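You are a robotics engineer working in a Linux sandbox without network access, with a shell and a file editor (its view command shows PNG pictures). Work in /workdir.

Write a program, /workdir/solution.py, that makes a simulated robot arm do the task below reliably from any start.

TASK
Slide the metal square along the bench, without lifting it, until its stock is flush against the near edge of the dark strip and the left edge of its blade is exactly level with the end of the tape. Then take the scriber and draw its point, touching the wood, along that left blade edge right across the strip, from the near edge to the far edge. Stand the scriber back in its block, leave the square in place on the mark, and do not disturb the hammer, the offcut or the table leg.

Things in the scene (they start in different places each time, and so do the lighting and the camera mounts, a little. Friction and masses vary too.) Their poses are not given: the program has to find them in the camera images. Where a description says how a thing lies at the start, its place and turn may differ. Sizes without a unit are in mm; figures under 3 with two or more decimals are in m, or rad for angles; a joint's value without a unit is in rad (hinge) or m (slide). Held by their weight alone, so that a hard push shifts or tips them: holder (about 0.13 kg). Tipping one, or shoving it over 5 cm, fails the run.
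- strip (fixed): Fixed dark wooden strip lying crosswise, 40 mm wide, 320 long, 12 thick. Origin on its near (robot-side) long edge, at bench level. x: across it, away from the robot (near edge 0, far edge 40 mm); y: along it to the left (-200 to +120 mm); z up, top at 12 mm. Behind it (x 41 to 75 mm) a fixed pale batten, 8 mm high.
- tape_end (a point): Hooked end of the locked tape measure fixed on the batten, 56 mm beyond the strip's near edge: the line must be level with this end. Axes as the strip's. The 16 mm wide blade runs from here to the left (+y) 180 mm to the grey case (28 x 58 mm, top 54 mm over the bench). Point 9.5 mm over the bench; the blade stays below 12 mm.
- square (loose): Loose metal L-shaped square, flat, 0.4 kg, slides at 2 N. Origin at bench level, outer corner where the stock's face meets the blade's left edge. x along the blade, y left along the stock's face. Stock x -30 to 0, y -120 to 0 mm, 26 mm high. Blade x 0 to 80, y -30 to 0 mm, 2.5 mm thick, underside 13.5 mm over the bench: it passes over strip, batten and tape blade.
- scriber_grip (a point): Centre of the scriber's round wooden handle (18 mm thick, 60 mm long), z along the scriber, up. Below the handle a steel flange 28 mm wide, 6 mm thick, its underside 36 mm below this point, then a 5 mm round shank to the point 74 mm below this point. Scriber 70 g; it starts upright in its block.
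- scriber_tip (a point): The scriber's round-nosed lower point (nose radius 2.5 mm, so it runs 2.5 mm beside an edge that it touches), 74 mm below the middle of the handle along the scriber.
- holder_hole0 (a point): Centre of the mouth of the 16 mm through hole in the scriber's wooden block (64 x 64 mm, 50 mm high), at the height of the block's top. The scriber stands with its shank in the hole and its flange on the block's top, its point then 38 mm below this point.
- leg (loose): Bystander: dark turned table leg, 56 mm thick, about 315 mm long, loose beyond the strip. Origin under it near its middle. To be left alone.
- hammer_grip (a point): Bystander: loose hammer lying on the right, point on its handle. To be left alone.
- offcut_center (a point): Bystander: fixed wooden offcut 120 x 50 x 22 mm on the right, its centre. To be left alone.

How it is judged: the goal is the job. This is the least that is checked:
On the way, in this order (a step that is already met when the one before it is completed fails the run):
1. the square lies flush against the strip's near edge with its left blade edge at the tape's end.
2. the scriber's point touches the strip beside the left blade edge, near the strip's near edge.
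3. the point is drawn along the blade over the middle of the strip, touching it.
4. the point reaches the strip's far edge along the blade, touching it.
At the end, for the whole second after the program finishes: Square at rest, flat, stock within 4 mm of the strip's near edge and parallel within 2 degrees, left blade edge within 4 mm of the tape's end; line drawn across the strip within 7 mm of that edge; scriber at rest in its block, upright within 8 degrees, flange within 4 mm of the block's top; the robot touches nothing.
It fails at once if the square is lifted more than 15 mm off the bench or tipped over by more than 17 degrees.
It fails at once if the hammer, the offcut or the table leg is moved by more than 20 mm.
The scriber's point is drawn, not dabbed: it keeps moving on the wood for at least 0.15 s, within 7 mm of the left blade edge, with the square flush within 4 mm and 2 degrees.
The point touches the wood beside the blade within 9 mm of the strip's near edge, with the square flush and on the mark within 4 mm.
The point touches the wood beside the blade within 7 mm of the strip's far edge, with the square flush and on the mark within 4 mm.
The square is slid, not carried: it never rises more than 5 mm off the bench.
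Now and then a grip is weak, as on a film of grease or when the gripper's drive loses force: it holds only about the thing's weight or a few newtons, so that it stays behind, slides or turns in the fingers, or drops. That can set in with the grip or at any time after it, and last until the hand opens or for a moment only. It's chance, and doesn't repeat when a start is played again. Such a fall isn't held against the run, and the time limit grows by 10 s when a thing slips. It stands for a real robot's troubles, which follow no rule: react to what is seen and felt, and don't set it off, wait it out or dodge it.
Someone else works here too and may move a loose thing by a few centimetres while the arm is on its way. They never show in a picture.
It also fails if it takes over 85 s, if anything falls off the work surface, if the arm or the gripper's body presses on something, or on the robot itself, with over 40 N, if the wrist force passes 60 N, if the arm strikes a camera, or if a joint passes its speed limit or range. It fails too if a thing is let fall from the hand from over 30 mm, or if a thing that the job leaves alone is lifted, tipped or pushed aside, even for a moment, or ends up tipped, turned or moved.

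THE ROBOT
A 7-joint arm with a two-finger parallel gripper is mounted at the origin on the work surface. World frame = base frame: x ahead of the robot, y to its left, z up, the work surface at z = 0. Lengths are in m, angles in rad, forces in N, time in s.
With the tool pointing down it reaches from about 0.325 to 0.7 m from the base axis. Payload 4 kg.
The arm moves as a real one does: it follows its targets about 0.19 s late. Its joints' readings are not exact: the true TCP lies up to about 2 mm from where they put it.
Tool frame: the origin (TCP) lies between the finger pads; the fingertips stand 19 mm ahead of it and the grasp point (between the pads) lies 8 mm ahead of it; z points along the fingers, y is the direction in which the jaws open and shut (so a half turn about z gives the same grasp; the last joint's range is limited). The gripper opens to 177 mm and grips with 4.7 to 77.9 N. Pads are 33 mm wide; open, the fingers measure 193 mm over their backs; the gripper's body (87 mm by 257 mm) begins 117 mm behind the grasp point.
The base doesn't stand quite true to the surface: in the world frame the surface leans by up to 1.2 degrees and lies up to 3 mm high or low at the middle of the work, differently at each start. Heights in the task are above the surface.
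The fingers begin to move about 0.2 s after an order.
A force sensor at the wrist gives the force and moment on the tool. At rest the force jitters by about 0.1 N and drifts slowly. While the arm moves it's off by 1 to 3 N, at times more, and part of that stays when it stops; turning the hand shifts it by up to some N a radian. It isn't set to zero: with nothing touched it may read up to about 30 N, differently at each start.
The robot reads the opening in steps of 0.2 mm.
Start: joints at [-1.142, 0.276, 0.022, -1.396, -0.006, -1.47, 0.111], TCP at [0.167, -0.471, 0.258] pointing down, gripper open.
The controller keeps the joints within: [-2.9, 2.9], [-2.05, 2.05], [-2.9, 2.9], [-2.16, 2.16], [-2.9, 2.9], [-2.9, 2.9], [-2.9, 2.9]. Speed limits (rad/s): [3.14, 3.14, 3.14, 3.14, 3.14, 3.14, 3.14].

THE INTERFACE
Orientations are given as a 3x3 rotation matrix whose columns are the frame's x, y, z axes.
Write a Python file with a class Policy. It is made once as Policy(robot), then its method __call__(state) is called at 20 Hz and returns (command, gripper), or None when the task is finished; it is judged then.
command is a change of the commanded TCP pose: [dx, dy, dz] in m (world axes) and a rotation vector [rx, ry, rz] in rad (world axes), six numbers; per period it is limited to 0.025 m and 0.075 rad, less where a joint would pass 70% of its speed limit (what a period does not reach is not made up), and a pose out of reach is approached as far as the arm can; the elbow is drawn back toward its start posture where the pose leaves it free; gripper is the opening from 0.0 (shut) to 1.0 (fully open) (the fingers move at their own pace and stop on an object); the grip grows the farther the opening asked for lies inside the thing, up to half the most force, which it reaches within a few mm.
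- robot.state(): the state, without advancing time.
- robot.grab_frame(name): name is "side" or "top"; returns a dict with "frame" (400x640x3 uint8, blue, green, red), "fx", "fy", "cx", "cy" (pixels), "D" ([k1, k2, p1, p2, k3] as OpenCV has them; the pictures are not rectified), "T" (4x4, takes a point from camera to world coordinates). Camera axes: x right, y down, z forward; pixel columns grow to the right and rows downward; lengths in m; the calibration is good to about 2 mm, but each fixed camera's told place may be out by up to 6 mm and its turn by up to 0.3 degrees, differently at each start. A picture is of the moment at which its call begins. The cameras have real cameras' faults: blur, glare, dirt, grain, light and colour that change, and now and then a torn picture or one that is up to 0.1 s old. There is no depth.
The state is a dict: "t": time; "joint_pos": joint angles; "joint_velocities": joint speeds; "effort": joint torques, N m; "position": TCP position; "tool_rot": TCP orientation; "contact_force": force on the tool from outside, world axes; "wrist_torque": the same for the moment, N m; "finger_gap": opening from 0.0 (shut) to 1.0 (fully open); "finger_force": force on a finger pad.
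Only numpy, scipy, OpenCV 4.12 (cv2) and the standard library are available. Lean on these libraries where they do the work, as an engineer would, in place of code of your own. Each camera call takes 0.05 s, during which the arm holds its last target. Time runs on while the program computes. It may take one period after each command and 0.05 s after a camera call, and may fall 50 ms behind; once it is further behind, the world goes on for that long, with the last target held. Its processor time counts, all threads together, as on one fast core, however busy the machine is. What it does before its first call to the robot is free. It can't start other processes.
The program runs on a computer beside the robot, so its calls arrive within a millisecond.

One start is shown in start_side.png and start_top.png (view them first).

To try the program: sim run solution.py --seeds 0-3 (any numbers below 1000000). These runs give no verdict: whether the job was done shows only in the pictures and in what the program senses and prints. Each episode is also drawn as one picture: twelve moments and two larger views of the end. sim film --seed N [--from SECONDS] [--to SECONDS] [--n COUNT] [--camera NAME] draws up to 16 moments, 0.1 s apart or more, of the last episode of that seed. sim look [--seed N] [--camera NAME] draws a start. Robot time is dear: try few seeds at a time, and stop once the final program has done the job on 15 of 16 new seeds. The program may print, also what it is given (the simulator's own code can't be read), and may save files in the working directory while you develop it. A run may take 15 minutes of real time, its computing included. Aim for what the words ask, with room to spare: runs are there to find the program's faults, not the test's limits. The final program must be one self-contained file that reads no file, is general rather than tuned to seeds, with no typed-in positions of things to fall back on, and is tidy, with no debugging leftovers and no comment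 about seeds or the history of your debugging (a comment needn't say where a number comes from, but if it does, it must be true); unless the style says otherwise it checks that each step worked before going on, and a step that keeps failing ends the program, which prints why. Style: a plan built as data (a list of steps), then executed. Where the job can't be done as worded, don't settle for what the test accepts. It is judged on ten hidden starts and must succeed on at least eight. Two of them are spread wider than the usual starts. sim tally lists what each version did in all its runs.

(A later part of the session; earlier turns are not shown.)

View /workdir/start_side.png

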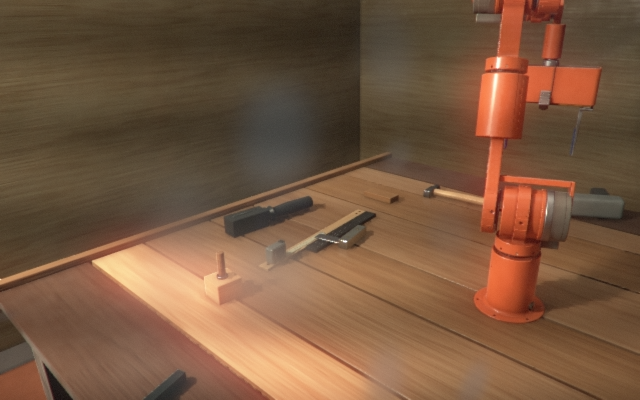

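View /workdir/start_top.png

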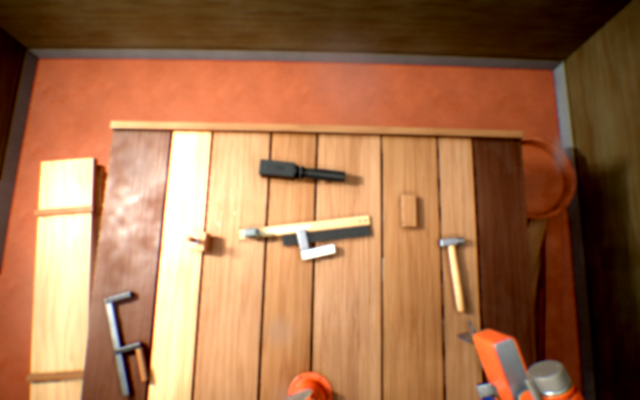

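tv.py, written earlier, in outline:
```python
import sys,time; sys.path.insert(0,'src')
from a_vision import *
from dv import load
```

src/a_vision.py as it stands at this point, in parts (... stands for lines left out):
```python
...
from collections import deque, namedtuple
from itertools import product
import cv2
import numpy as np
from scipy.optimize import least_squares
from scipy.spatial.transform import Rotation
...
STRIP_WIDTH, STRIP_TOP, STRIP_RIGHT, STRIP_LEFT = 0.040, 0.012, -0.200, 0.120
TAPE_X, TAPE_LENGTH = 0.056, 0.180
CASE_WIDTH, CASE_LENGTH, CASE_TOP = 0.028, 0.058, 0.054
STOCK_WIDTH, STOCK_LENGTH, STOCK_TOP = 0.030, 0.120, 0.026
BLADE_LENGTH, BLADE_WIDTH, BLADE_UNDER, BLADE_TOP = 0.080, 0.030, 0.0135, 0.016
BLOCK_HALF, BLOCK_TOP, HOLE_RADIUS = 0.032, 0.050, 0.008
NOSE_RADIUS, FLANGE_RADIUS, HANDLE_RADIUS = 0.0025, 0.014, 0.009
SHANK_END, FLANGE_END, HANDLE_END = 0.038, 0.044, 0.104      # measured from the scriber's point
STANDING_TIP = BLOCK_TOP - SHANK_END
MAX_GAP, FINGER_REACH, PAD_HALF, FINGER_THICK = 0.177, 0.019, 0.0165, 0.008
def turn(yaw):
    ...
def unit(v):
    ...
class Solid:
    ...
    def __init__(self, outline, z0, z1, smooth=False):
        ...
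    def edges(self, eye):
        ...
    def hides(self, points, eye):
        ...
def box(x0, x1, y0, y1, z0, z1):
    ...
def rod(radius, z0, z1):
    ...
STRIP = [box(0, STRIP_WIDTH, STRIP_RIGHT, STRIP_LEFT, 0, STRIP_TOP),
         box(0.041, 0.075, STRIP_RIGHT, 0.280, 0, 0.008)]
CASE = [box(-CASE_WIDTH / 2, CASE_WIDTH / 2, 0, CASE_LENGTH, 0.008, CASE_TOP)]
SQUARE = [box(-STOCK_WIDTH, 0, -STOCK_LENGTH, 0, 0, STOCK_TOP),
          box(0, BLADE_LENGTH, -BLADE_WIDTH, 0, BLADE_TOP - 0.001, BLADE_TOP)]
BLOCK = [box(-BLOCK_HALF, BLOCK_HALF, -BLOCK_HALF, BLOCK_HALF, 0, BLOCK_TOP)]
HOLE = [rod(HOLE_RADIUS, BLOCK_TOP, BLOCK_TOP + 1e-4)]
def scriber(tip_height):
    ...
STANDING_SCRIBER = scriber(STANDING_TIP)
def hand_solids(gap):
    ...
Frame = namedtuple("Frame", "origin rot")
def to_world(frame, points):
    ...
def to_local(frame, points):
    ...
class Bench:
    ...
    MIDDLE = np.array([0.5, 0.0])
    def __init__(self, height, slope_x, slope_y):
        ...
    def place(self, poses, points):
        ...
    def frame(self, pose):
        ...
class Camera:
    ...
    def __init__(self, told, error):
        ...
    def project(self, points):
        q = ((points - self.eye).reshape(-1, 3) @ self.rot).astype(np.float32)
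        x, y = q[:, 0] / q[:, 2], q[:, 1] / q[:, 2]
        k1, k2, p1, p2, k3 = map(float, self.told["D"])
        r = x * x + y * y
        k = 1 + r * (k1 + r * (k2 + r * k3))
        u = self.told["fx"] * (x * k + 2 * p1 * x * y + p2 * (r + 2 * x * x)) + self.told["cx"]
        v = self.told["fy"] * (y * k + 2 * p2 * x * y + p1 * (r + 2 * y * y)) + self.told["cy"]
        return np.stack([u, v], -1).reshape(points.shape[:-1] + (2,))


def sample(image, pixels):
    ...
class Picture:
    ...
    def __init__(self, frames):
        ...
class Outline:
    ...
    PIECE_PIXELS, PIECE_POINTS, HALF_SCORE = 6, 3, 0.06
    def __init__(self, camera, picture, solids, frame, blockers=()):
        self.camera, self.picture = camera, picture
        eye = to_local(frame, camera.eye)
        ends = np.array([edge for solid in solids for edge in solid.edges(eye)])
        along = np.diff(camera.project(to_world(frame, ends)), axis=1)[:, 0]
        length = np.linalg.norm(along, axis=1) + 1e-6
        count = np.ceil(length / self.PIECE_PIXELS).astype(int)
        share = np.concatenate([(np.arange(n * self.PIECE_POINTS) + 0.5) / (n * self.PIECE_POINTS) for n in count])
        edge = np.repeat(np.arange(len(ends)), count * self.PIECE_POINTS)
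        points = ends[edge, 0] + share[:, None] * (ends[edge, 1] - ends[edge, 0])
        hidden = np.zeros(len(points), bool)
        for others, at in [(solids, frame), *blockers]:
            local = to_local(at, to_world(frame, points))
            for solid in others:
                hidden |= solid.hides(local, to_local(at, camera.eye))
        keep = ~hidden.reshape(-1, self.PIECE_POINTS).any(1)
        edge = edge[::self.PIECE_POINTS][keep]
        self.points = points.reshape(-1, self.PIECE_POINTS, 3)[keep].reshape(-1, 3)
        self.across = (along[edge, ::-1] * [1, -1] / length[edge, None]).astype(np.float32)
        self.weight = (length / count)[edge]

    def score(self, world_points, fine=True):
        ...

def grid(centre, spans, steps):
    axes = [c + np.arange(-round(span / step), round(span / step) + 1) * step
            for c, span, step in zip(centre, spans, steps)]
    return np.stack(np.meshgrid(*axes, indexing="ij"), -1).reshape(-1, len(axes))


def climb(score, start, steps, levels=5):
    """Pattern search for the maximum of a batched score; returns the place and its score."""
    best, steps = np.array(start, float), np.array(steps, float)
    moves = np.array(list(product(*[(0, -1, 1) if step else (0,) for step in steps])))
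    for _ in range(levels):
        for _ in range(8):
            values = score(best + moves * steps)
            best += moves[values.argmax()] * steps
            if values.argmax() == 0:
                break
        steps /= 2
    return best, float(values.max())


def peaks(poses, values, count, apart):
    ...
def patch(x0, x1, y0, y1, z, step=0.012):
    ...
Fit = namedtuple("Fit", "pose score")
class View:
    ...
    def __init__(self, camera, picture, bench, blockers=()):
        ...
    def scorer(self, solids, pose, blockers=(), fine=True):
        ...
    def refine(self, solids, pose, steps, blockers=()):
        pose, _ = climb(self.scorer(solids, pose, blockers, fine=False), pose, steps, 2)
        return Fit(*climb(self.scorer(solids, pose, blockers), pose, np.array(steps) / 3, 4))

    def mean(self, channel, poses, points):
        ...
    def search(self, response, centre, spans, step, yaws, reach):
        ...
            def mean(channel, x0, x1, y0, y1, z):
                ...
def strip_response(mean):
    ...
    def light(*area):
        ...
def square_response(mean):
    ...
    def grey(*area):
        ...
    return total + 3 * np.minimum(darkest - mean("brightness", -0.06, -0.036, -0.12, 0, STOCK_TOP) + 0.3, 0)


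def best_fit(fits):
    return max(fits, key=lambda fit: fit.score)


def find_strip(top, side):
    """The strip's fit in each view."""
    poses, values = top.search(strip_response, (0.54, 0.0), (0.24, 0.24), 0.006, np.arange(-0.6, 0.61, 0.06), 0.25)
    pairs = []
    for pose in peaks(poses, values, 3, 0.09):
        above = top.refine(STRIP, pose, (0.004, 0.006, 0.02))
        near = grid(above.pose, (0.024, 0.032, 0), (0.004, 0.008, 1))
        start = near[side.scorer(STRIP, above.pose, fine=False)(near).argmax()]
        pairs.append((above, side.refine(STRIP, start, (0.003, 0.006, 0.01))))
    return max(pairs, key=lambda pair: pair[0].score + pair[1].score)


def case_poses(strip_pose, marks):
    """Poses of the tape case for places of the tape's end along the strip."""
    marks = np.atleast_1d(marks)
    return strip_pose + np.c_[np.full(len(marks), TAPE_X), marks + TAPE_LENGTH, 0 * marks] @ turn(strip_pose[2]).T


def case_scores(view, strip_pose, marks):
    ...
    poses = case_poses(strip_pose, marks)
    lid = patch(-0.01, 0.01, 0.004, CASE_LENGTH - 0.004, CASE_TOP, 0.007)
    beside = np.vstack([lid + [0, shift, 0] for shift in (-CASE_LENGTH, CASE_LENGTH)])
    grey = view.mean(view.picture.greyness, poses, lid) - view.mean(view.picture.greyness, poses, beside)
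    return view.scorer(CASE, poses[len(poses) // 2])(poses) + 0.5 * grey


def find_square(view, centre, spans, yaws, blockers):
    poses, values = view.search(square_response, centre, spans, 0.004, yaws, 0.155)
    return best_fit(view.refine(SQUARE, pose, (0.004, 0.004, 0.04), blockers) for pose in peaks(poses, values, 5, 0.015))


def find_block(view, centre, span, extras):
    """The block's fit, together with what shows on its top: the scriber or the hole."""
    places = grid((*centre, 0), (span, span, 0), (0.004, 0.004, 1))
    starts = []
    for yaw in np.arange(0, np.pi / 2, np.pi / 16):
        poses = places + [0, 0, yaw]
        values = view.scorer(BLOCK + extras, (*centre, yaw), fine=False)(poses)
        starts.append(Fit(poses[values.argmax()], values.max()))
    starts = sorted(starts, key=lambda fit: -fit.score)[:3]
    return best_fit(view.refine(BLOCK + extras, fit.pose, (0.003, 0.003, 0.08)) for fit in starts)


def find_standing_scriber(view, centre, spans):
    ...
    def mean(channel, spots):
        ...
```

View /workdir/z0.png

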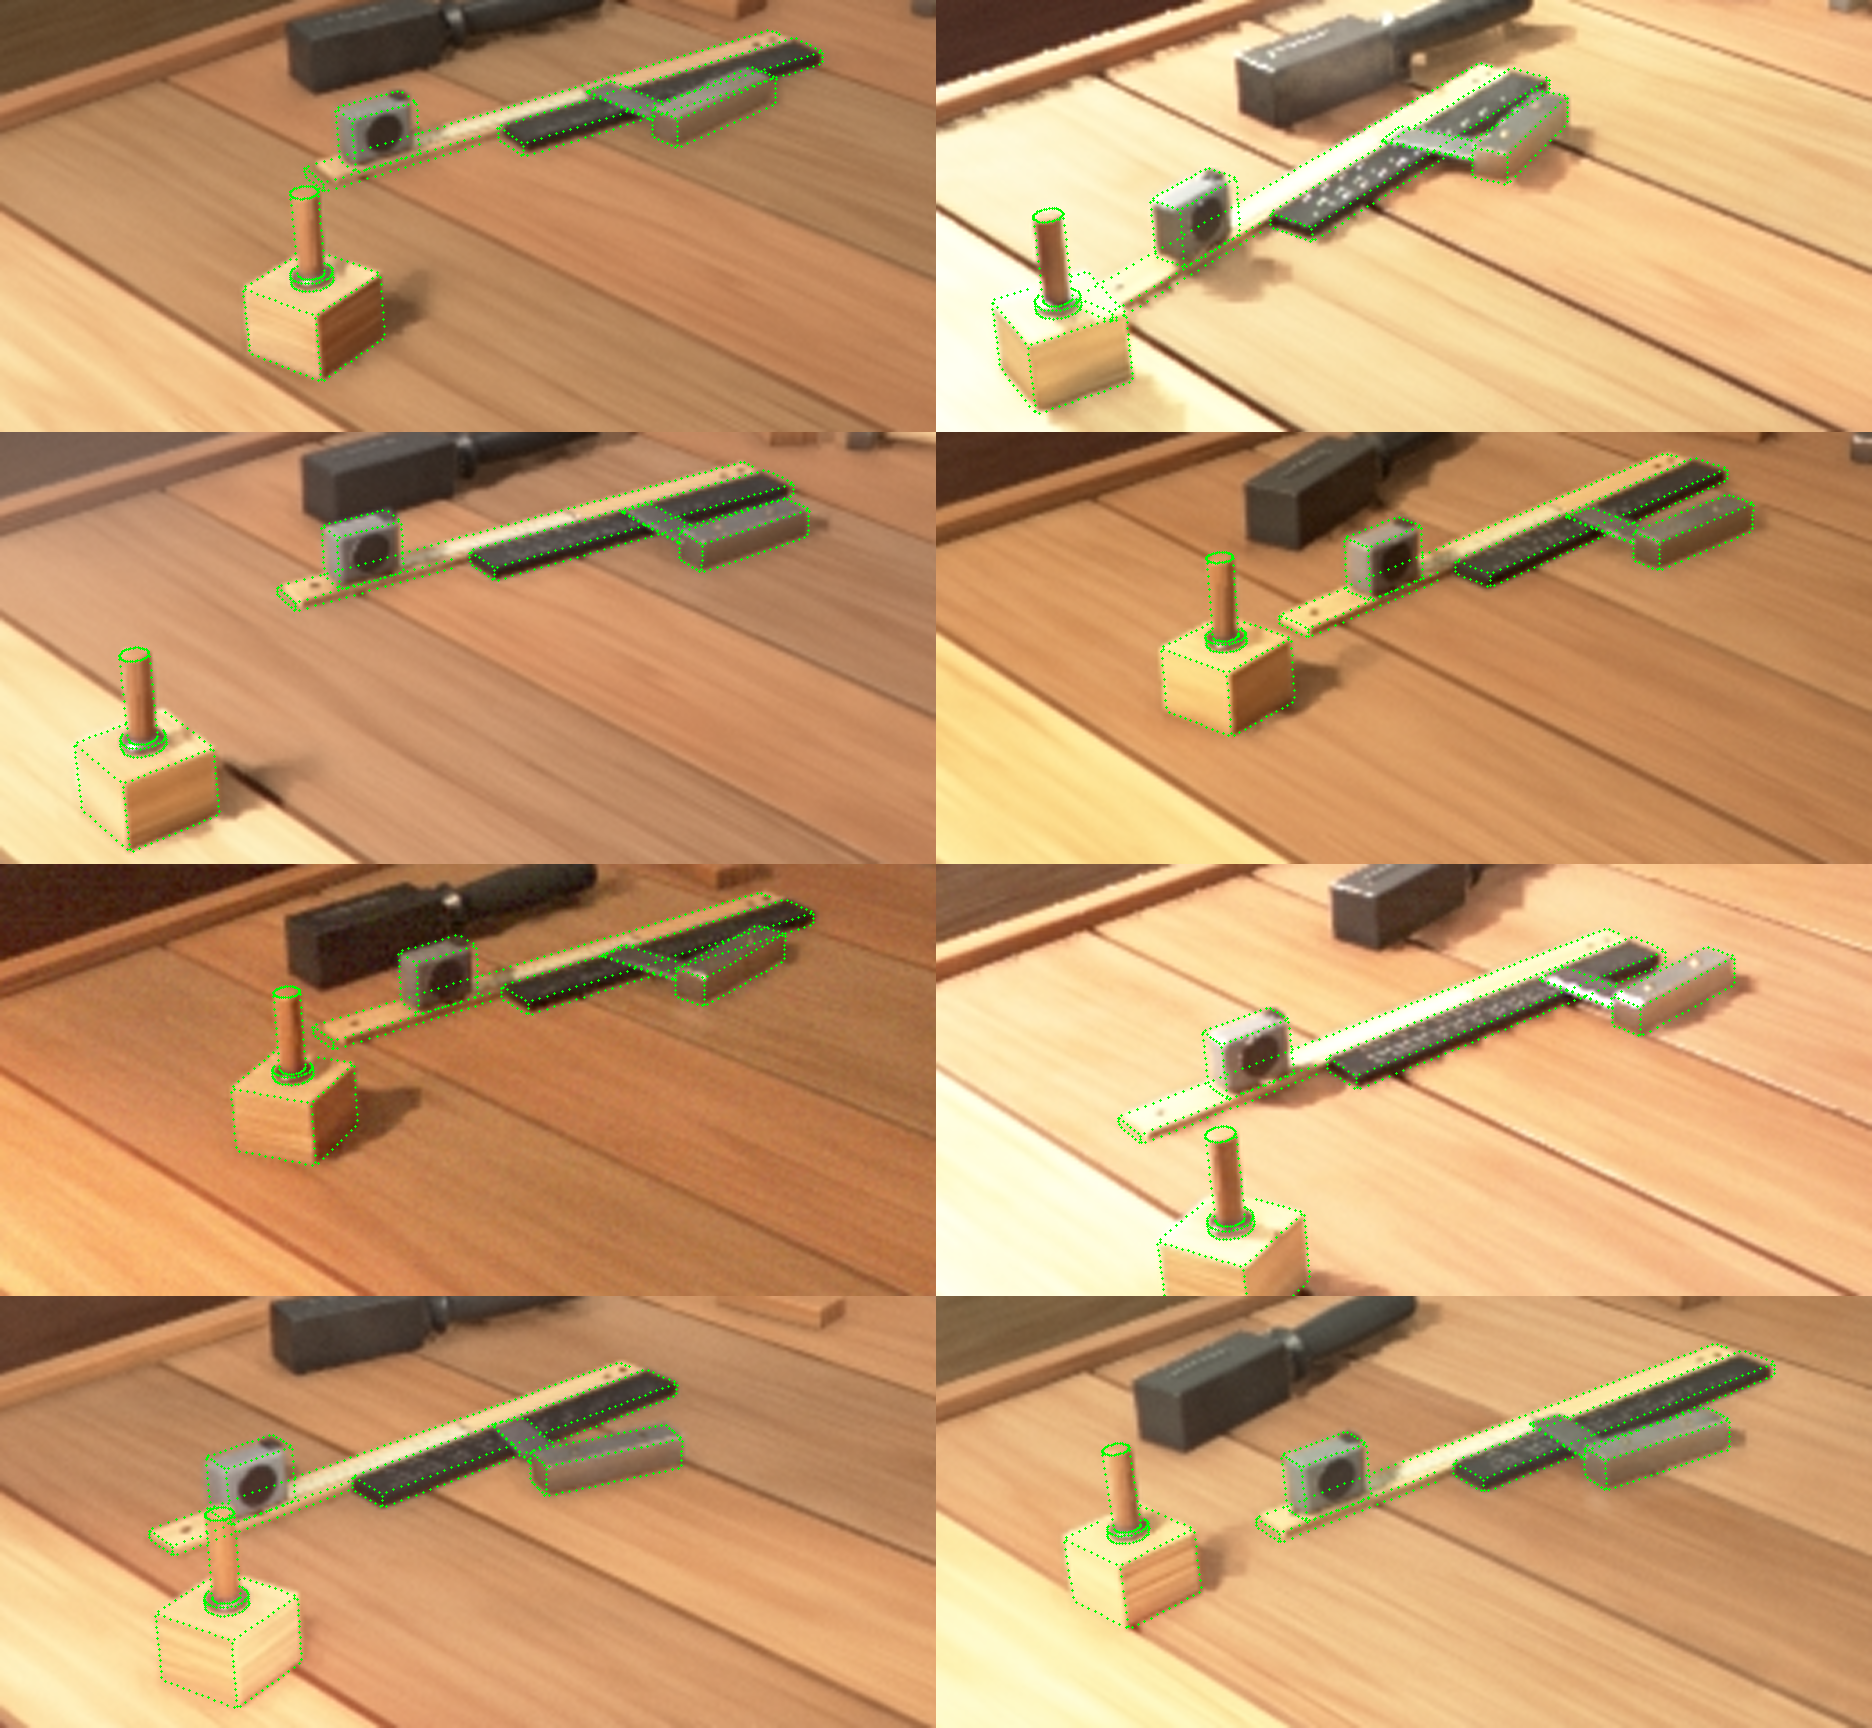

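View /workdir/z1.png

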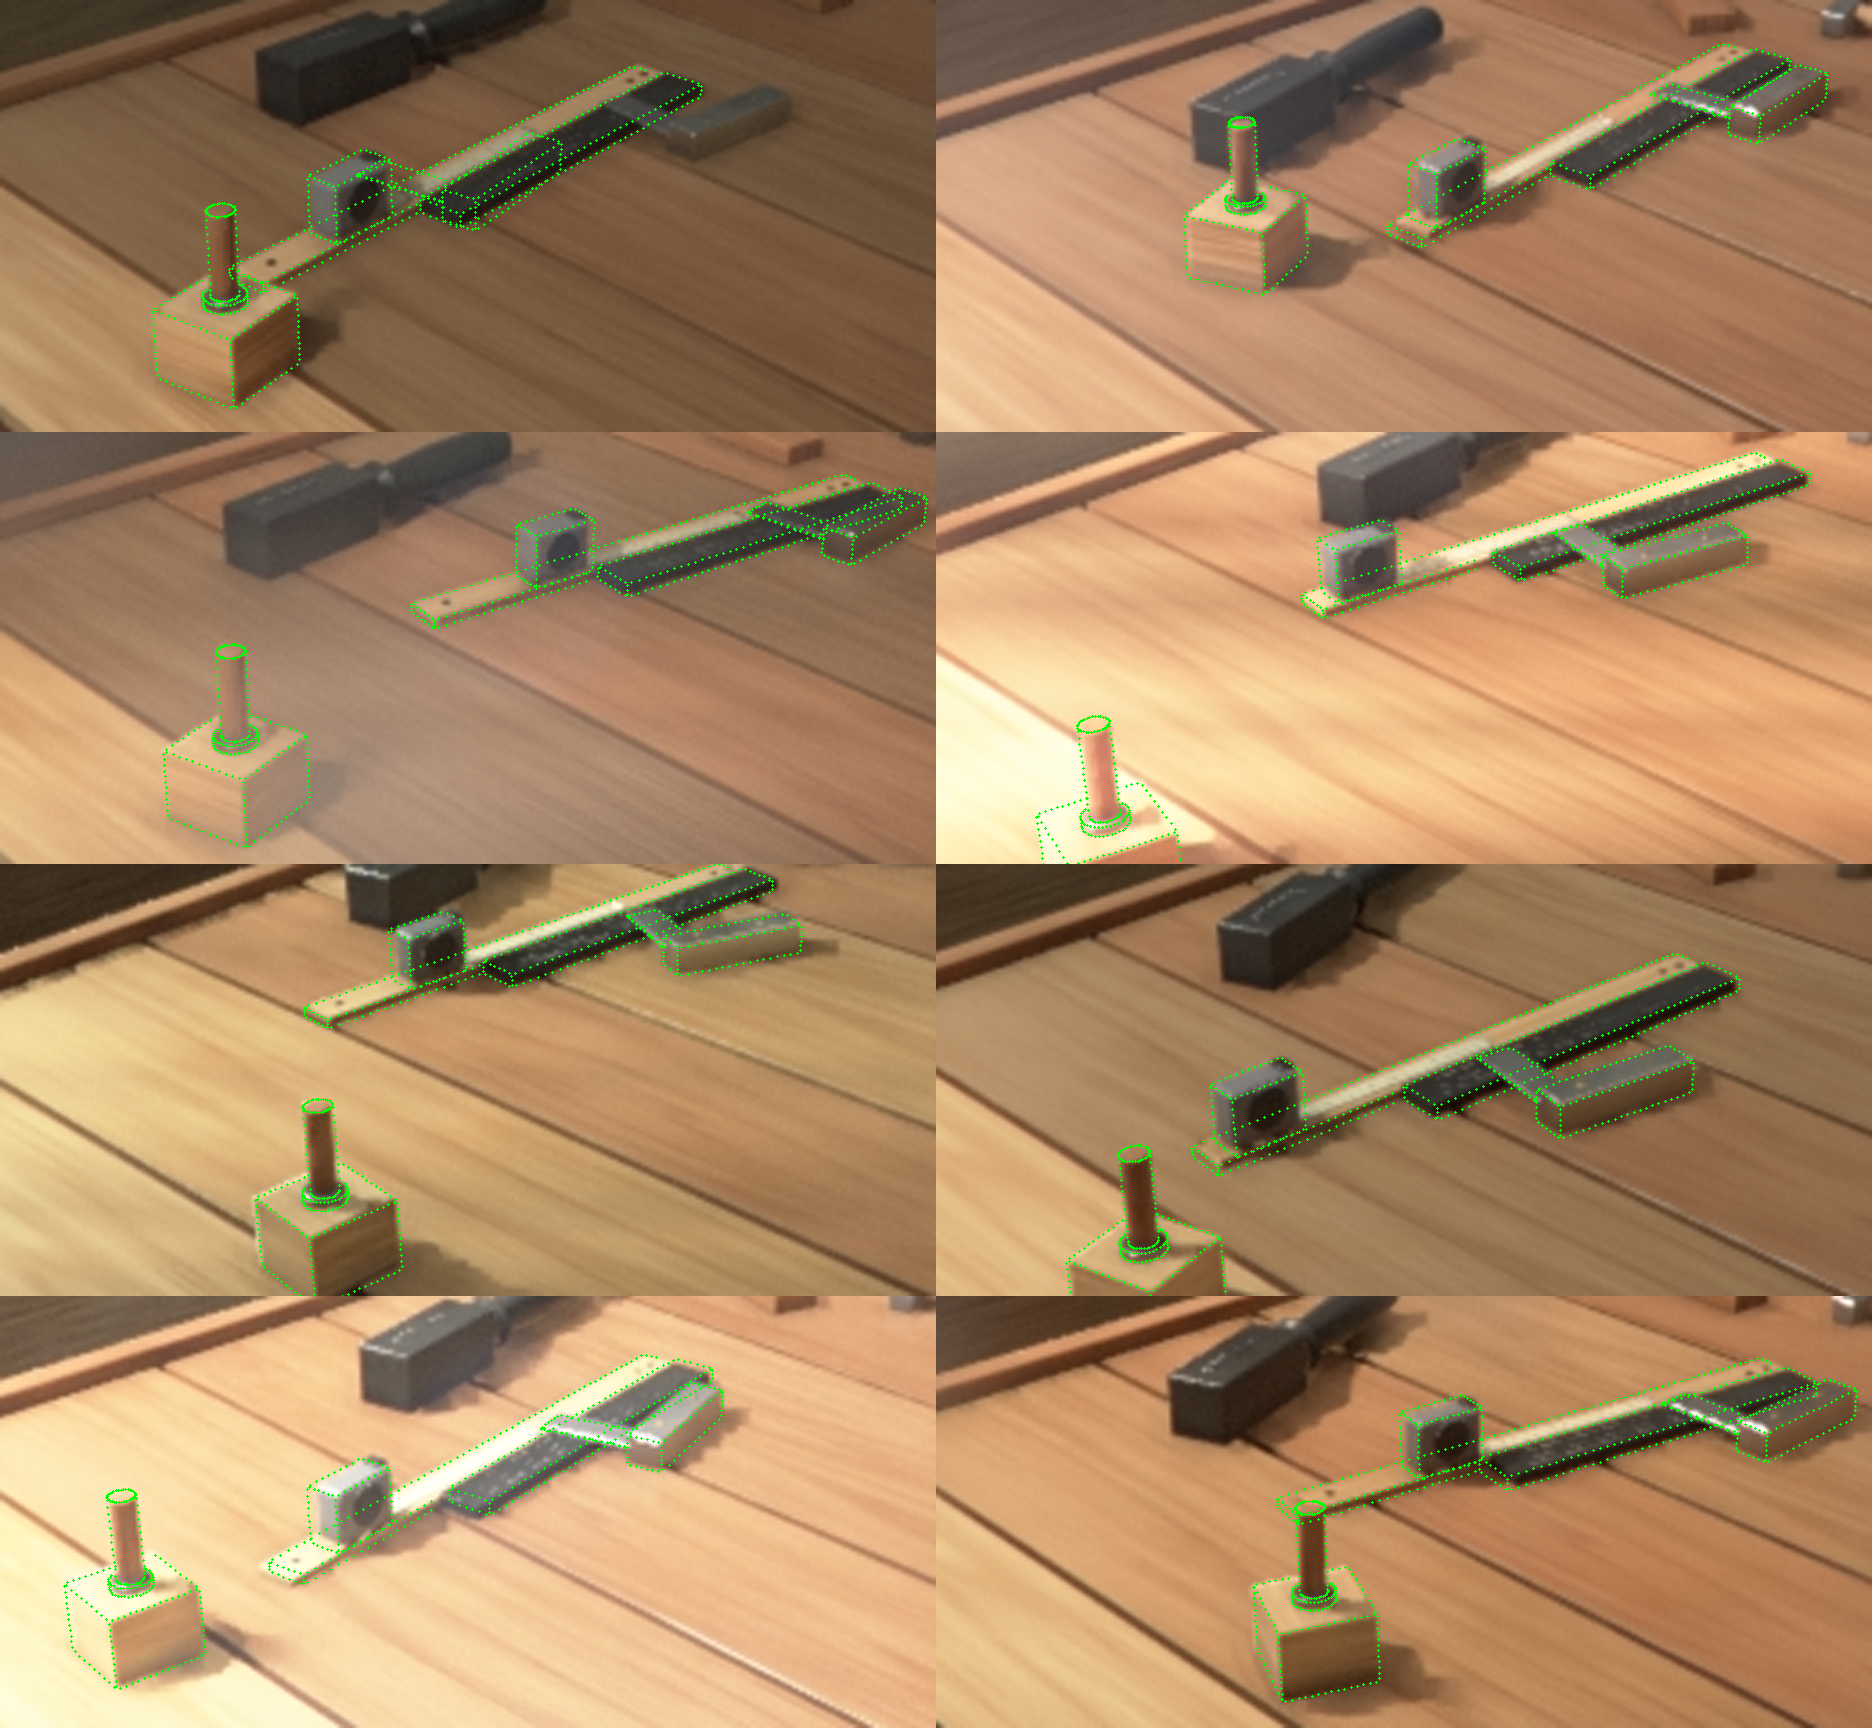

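```bash
cd /workdir; python3 - <<'E'
s=open('src/a_vision.py').read()
def rep(a,b):
    global s
    assert a in s,a
    s=s.replace(a,b)
rep("q = ((points - self.eye).reshape(-1, 3) @ self.rot).astype(np.float32)\n        x, y = q[:, 0] / q[:, 2], q[:, 1] / q[:, 2]","q = self.rot.T @ (points.reshape(-1, 3) - self.eye).T\n        x, y = q[0] / q[2], q[1] / q[2]")
rep("self.weight = (length / count)[edge]","self.weight = (length / count / np.sqrt(np.maximum(length, 12)))[edge]   # short edges count too")
rep('''def climb(score, start, steps, levels=5):''','''def climb(score, start, steps, levels, axes=np.eye(3)):''')
rep('''            values = score(best + moves * steps)
            best += moves[values.argmax()] * steps
''','''            trials = best + (moves * steps) @ axes.T
            values = score(trials)
            best = trials[values.argmax()]
''')
rep('''pose, steps, 2)
        return Fit(*climb(self.scorer(solids, pose, blockers), pose, np.array(steps) / 3, 4))
''','''pose, steps, 2, turn(pose[2]))
        return Fit(*climb(self.scorer(solids, pose, blockers), pose, np.array(steps) / 3, 4, turn(pose[2])))

    def scan(self, solids, pose, spans, steps, blockers=()):
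        """The best pose on a grid laid along the thing's own axes."""
        poses = pose + grid((0, 0, 0), spans, steps) @ turn(pose[2]).T
        return poses[self.scorer(solids, pose, blockers, fine=False)(poses).argmax()]
''')
a=s.index("def find_strip"); b=s.index("def case_poses")
s=s[:a]+'''def fit_strip(view, pose, span, blockers=()):
    pose = view.scan(STRIP, pose, (span, 0, 0.03), (0.003, 1, 0.015), blockers)
    pose = view.refine(STRIP, pose, (0.002, 0, 0.008), blockers).pose
    pose = view.scan(STRIP, pose, (0, span + 0.01, 0), (1, 0.002, 1), blockers)
    return view.refine(STRIP, pose, (0.001, 0.002, 0.004), blockers)


def find_strip(top, side):
    """The strip's fit in each view."""
    poses, values = top.search(strip_response, (0.54, 0.0), (0.24, 0.24), 0.008, np.arange(-0.6, 0.61, 0.06), 0.25)
    above = [fit_strip(top, pose, 0.012) for pose in peaks(poses, values, 2, 0.09)]
    pairs = [(fit, fit_strip(side, fit.pose, 0.03)) for fit in above]
    return max(pairs, key=lambda pair: pair[0].score + pair[1].score)


'''+s[b:]
a=s.index("def find_square"); b=s.index("def find_block")
s=s[:a]+'''def find_case(view, strip_pose, mark, span):
    marks = mark + np.arange(-span, span, 0.002)
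    pose = case_poses(strip_pose, marks[case_scores(view, strip_pose, marks).argmax()])[0]
    return view.refine(CASE, pose, (0.002, 0.002, 0))


def find_square(view, strip_pose):
    """The square's fit, searched for on the near side of the strip."""
    strip = view.bench.frame(strip_pose)
    poses, values = view.search(square_response, to_world(strip, [-0.055, -0.02, 0])[:2], (0.072, 0.172), 0.004,
                                strip_pose[2] + np.arange(-0.7, 0.71, 0.1), 0.155)
    corners = to_local(strip, view.bench.place(poses, [[0, 0, 0], [0, -STOCK_LENGTH + 0.03, 0]]))
    values[corners[..., 0].max(1) > 0.008] = -np.inf
    return best_fit(view.refine(SQUARE, pose, (0.003, 0.004, 0.04), [(STRIP, strip)])
                    for pose in peaks(poses, values, 4, 0.012))


'''+s[b:]
s+='''

class Calibration:
    """Least-squares estimate of the cameras' errors, the bench, the strip and the tape's end."""

    PRIOR = np.r_[[0.0035] * 3, [0.003] * 3, [0.0035] * 3, [0.003] * 3, 0.002, 0.011, 0.011, [1] * 4]
    PIXEL_NOISE = {"top": 0.4, "side": 0.3}
    TOUCH_NOISE = 0.0003
    STRIP_MIDDLE = np.array([0.02, -0.04, STRIP_TOP])
    CASE_MIDDLE = np.array([0, CASE_LENGTH / 2, CASE_TOP - 0.015])

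    def __init__(self, told):
        self.told = told
        self.sightings = {}
        self.touches = []
        self.adopt(np.zeros(len(self.PRIOR)))

    def adopt(self, values):
        self.values = values
        self.cameras = {"top": Camera(self.told["top"], values[:6]), "side": Camera(self.told["side"], values[6:12])}
        self.bench = Bench(*values[12:15])
        self.strip_pose, self.mark = values[15:18], values[18]
        self.strip = self.bench.frame(self.strip_pose)

    def strip_in_picture(self, name, pose):
        points = self.STRIP_MIDDLE + np.outer([0, -0.1, 0.1], [0, 1, 0])
        return self.cameras[name].project(self.bench.place(pose, points)[0])

    def saw_strip(self, name, pose):
        middle, right, left = self.strip_in_picture(name, pose)
        along = unit(left - right)
        across = along[::-1] * [1, -1]

        def misfit():
            now = self.strip_in_picture(name, self.strip_pose)
            return np.array([(now[0] - middle) @ along / 2, (now[0] - middle) @ across, (now[2] - now[1]) @ across])
        self.sightings[name, "strip"] = misfit

    def saw_case(self, name, pose):
        def pixel(at):
            return self.cameras[name].project(self.bench.place(at, self.CASE_MIDDLE))[0, 0]
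        seen = pixel(pose)
        self.sightings[name, "case"] = lambda: (pixel(case_poses(self.strip_pose, self.mark)) - seen) / 1.5

    def touched(self, point, axis, value):
        """A world point was felt to have this coordinate in the strip's frame (y counts from the mark)."""
        self.touches.append((point, axis, value))
        self.solve()

    def solve(self):
        def residuals(scaled):
            self.adopt(scaled * self.PRIOR)
            felt = [(to_local(self.strip, point) - [0, self.mark, 0])[axis] - value for point, axis, value in self.touches]
            seen = [misfit() / self.PIXEL_NOISE[name] for (name, _), misfit in self.sightings.items()]
            return np.concatenate([scaled, np.array(felt) / self.TOUCH_NOISE, *seen])
        result = least_squares(residuals, self.values / self.PRIOR, method="lm", xtol=1e-4, ftol=1e-3)
        self.adopt(result.x * self.PRIOR)
        return result.fun
'''
open('src/a_vision.py','w').write(s)
E
cat > tv2.py <<'E'
from tv import *
ims=[]
for i in range(16):
    st,fr=load(i);T=[time.process_time()]
    C=Calibration({n:fr[n][0] for n in fr});P={n:Picture(fr[n][:3]) for n in fr}
    view=lambda n:View(C.cameras[n],P[n],C.bench)
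    S=dict(zip(('top','side'),find_strip(view('top'),view('side'))));T.append(time.process_time())
    for n in S:C.saw_strip(n,S[n].pose)
    c=find_case(view('side'),S['side'].pose,0,.12);C.saw_case('side',c.pose)
    C.values[15:18]=S['top'].pose;C.solve()
    c2=find_case(view('top'),C.strip_pose,C.mark,.016);C.saw_case('top',c2.pose);r=C.solve();T.append(time.process_time())
    q={n:find_square(view(n),C.strip_pose) for n in P};T.append(time.process_time())
    h=find_standing_scriber(view('side'),np.array([.5,.4]),(.25,.25));h2=find_block(view('top'),h.pose[:2],.012,STANDING_SCRIBER)
    print(i,C.strip_pose*[1e3,1e3,57.3],'%.0f'%(C.mark*1e3),'case %.2f %.2f'%(c.score,c2.score),r[12:15],r[19:],'sq',(q['top'].pose-q['side'].pose)*[1e3,1e3,57.3],'%.2f %.2f'%(q['top'].score,q['side'].score),'blk',(h2.pose-h.pose)*[1e3,1e3,57.3],'%.2f'%h2.score)
    ims.append(draw(view('side'),[(STRIP,C.strip_pose),(CASE,c.pose*0+case_poses(C.strip_pose,C.mark)[0]),(SQUARE,q['side'].pose)],[.53,.05,.02],w=87,h=40,k=5.5))
print(np.diff(T)*1e3)
for j in range(2): cv2.imwrite(f'z{j}.png',cv2.vconcat([cv2.hconcat(ims[8*j+k:8*j+k+2]) for k in range(0,8,2)]))
E
OMP_NUM_THREADS=1 python3 tv2.py
```

```text
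0 [565.5 -61.6 -11.2] 25 case 0.65 0.37 [-0.2 -0.  -0.2] [ 1.4  0.2  1.  -1.1  0.1 -0.2 -0.9 -0.1  1.3  0.2] sq [-1.6 -6.7  1.3] 0.83 0.71 blk [-7.5 -4.3 -1.9] 0.52
1 [578.  131.4  10. ] -29 case 0.55 0.59 [-0.   0.1 -0.5] [-0.6 -0.4 -0.6  0.4 -0.9 -1.2  0.9  1.  -0.3  0.8] sq [ 3.1  1.1 -1.9] 0.85 0.67 blk [ -2.9   4.5 -85.8] 0.59
2 [580.1 -34.7  -9.9] 3 case 0.70 0.60 [0.  0.3 0.8] [-1.3  0.6 -0.2  1.  -0.7 -0.2  1.   0.9 -0.9 -1.1] sq [ 4.7 -0.5 -0.2] 0.86 0.73 blk [-5.  -4.2  5.5] 0.53
3 [567.3 -70.1   1.7] -27 case 0.72 0.60 [-0.   0.1  0.1] [-0.3  0.3  0.1  0.3 -0.4 -0.3  0.6  0.5 -0.6 -0.7] sq [ 6.3 -0.   0.4] 0.86 0.73 blk [ 3.8  3.7 -4. ] 0.62
4 [566.7 -69.7  -9.8] -34 case 0.74 0.60 [-0.2 -0.2 -1. ] [-0.8  0.5  0.5  0.6 -0.5 -0.9  0.8  0.5 -0.8 -0.9] sq [ 4.4  9.7 -1.5] 0.87 0.71 blk [ 0.2 11.7 -8.8] 0.64
5 [530.1  88.   -5.8] -31 case 0.61 0.52 [0.  0.1 0.7] [-0.1 -0.3 -0.7  0.1 -0.5 -0.2  0.4  0.6 -0.3  0.3] sq [ 5.3  0.1 -0. ] 0.85 0.69 blk [-0.5  6.  -6.5] 0.63
6 [567.3  99.6  -2.3] -4 case 0.53 0.54 [0.4 0.6 1.3] [ 1.5  0.4  1.1 -1.1 -0.  -0.1 -0.6  0.5  1.3 -0.8] sq [-1.8 -2.1  1.3] 0.86 0.67 blk [  7.3  -9.8 -29.4] 0.47
7 [490.1 -10.5  -5.9] 24 case 0.60 0.64 [0.3 0.4 0.9] [ 1.4 -0.1  0.5 -1.1 -0.3 -0.6 -0.4  0.8  1.1  0.1] sq [ 0.7 -8.5  1.2] 0.84 0.66 blk [ -1.9 -14.6 -11.5] 0.59
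8 [535.9  73.3   6.4] -32 case 0.65 0.67 [ 0.1  0.2 -0.2] [ 0.6  0.1  0.8 -0.5 -0.3 -0.8 -0.1  0.6  0.5 -0.3] sq [2.2 3.9 0.3] 0.91 0.67 blk [ 3.3  3.2 -2.3] 0.63
9 [ 501.7 -113.6    6.2] 31 case 0.59 0.59 [-0.5  0.1 -1. ] [ 1.7 -0.6  1.3 -1.7  0.4 -0.7 -1.3 -0.3  1.3  1. ] sq [ 4.6 -5.9 -1. ] 0.61 0.70 blk [  3.8  -7.  -13. ] 0.25
10 [ 492.1 -100.7   -8.5] -56 case 0.54 0.58 [ 0.   0.1 -0.2] [ 0.  -0.3 -0.2 -0.  -0.6 -0.7  0.4  0.9 -0.3  0.2] sq [ 2.8 -3.4 -0.4] 0.74 0.63 blk [-7.1 -0.7 -9. ] 0.51
11 [516.6 -83.8 -10.5] 28 case 0.60 0.22 [ 0.3  0.3 -0. ] [ 1.6 -0.1  0.8 -1.2  0.  -0.4 -0.6  0.4  1.1 -0.1] sq [ 0.3 -6.8 -1.7] 0.43 0.70 blk [-73.   38.1 -22.5] 0.02
12 [606.6 -84.9  -7.7] -46 case 0.69 0.64 [ 0.1 -0.2 -1.3] [ 1.1 -0.2  0.8 -0.9  0.8 -0.1 -0.8 -0.8  0.7  0.2] sq [-101.1 -116.4  -20.3] 0.82 0.65 blk [ 4.4 -1.1  3.4] 0.65
13 [467.   78.1  -6.1] 26 case 0.59 0.49 [-0.1  0.  -0.6] [-0.2 -0.3 -0.3  0.1 -0.8 -1.4  0.4  1.  -0.1  0.8] sq [-0.7  1.8  0.5] 0.85 0.70 blk [-5.   4.4 -5. ] 0.51
14 [536.7  53.1   8.1] -12 case 0.60 0.58 [-0.1  0.  -1.5] [-0.3 -0.3  0.   0.3  0.3 -0.3  0.1 -0.4 -0.4  0.4] sq [2.1 2.4 0.3] 0.85 0.68 blk [-6.7 12.8 91. ] 0.57
15 [487.1 -39.3 -10.4] -59 case 0.62 0.65 [-0.2  0.3  0.9] [ 1.4 -0.5 -0.3 -1.  -0.4 -0.1 -0.4  0.6  0.8  0.8] sq [ -85.4 -167.3   11. ] 0.83 0.54 blk [-0.6  6.1 -6.3] 0.61
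[190.6  54.5 160.4]
```

View /workdir/z1.png

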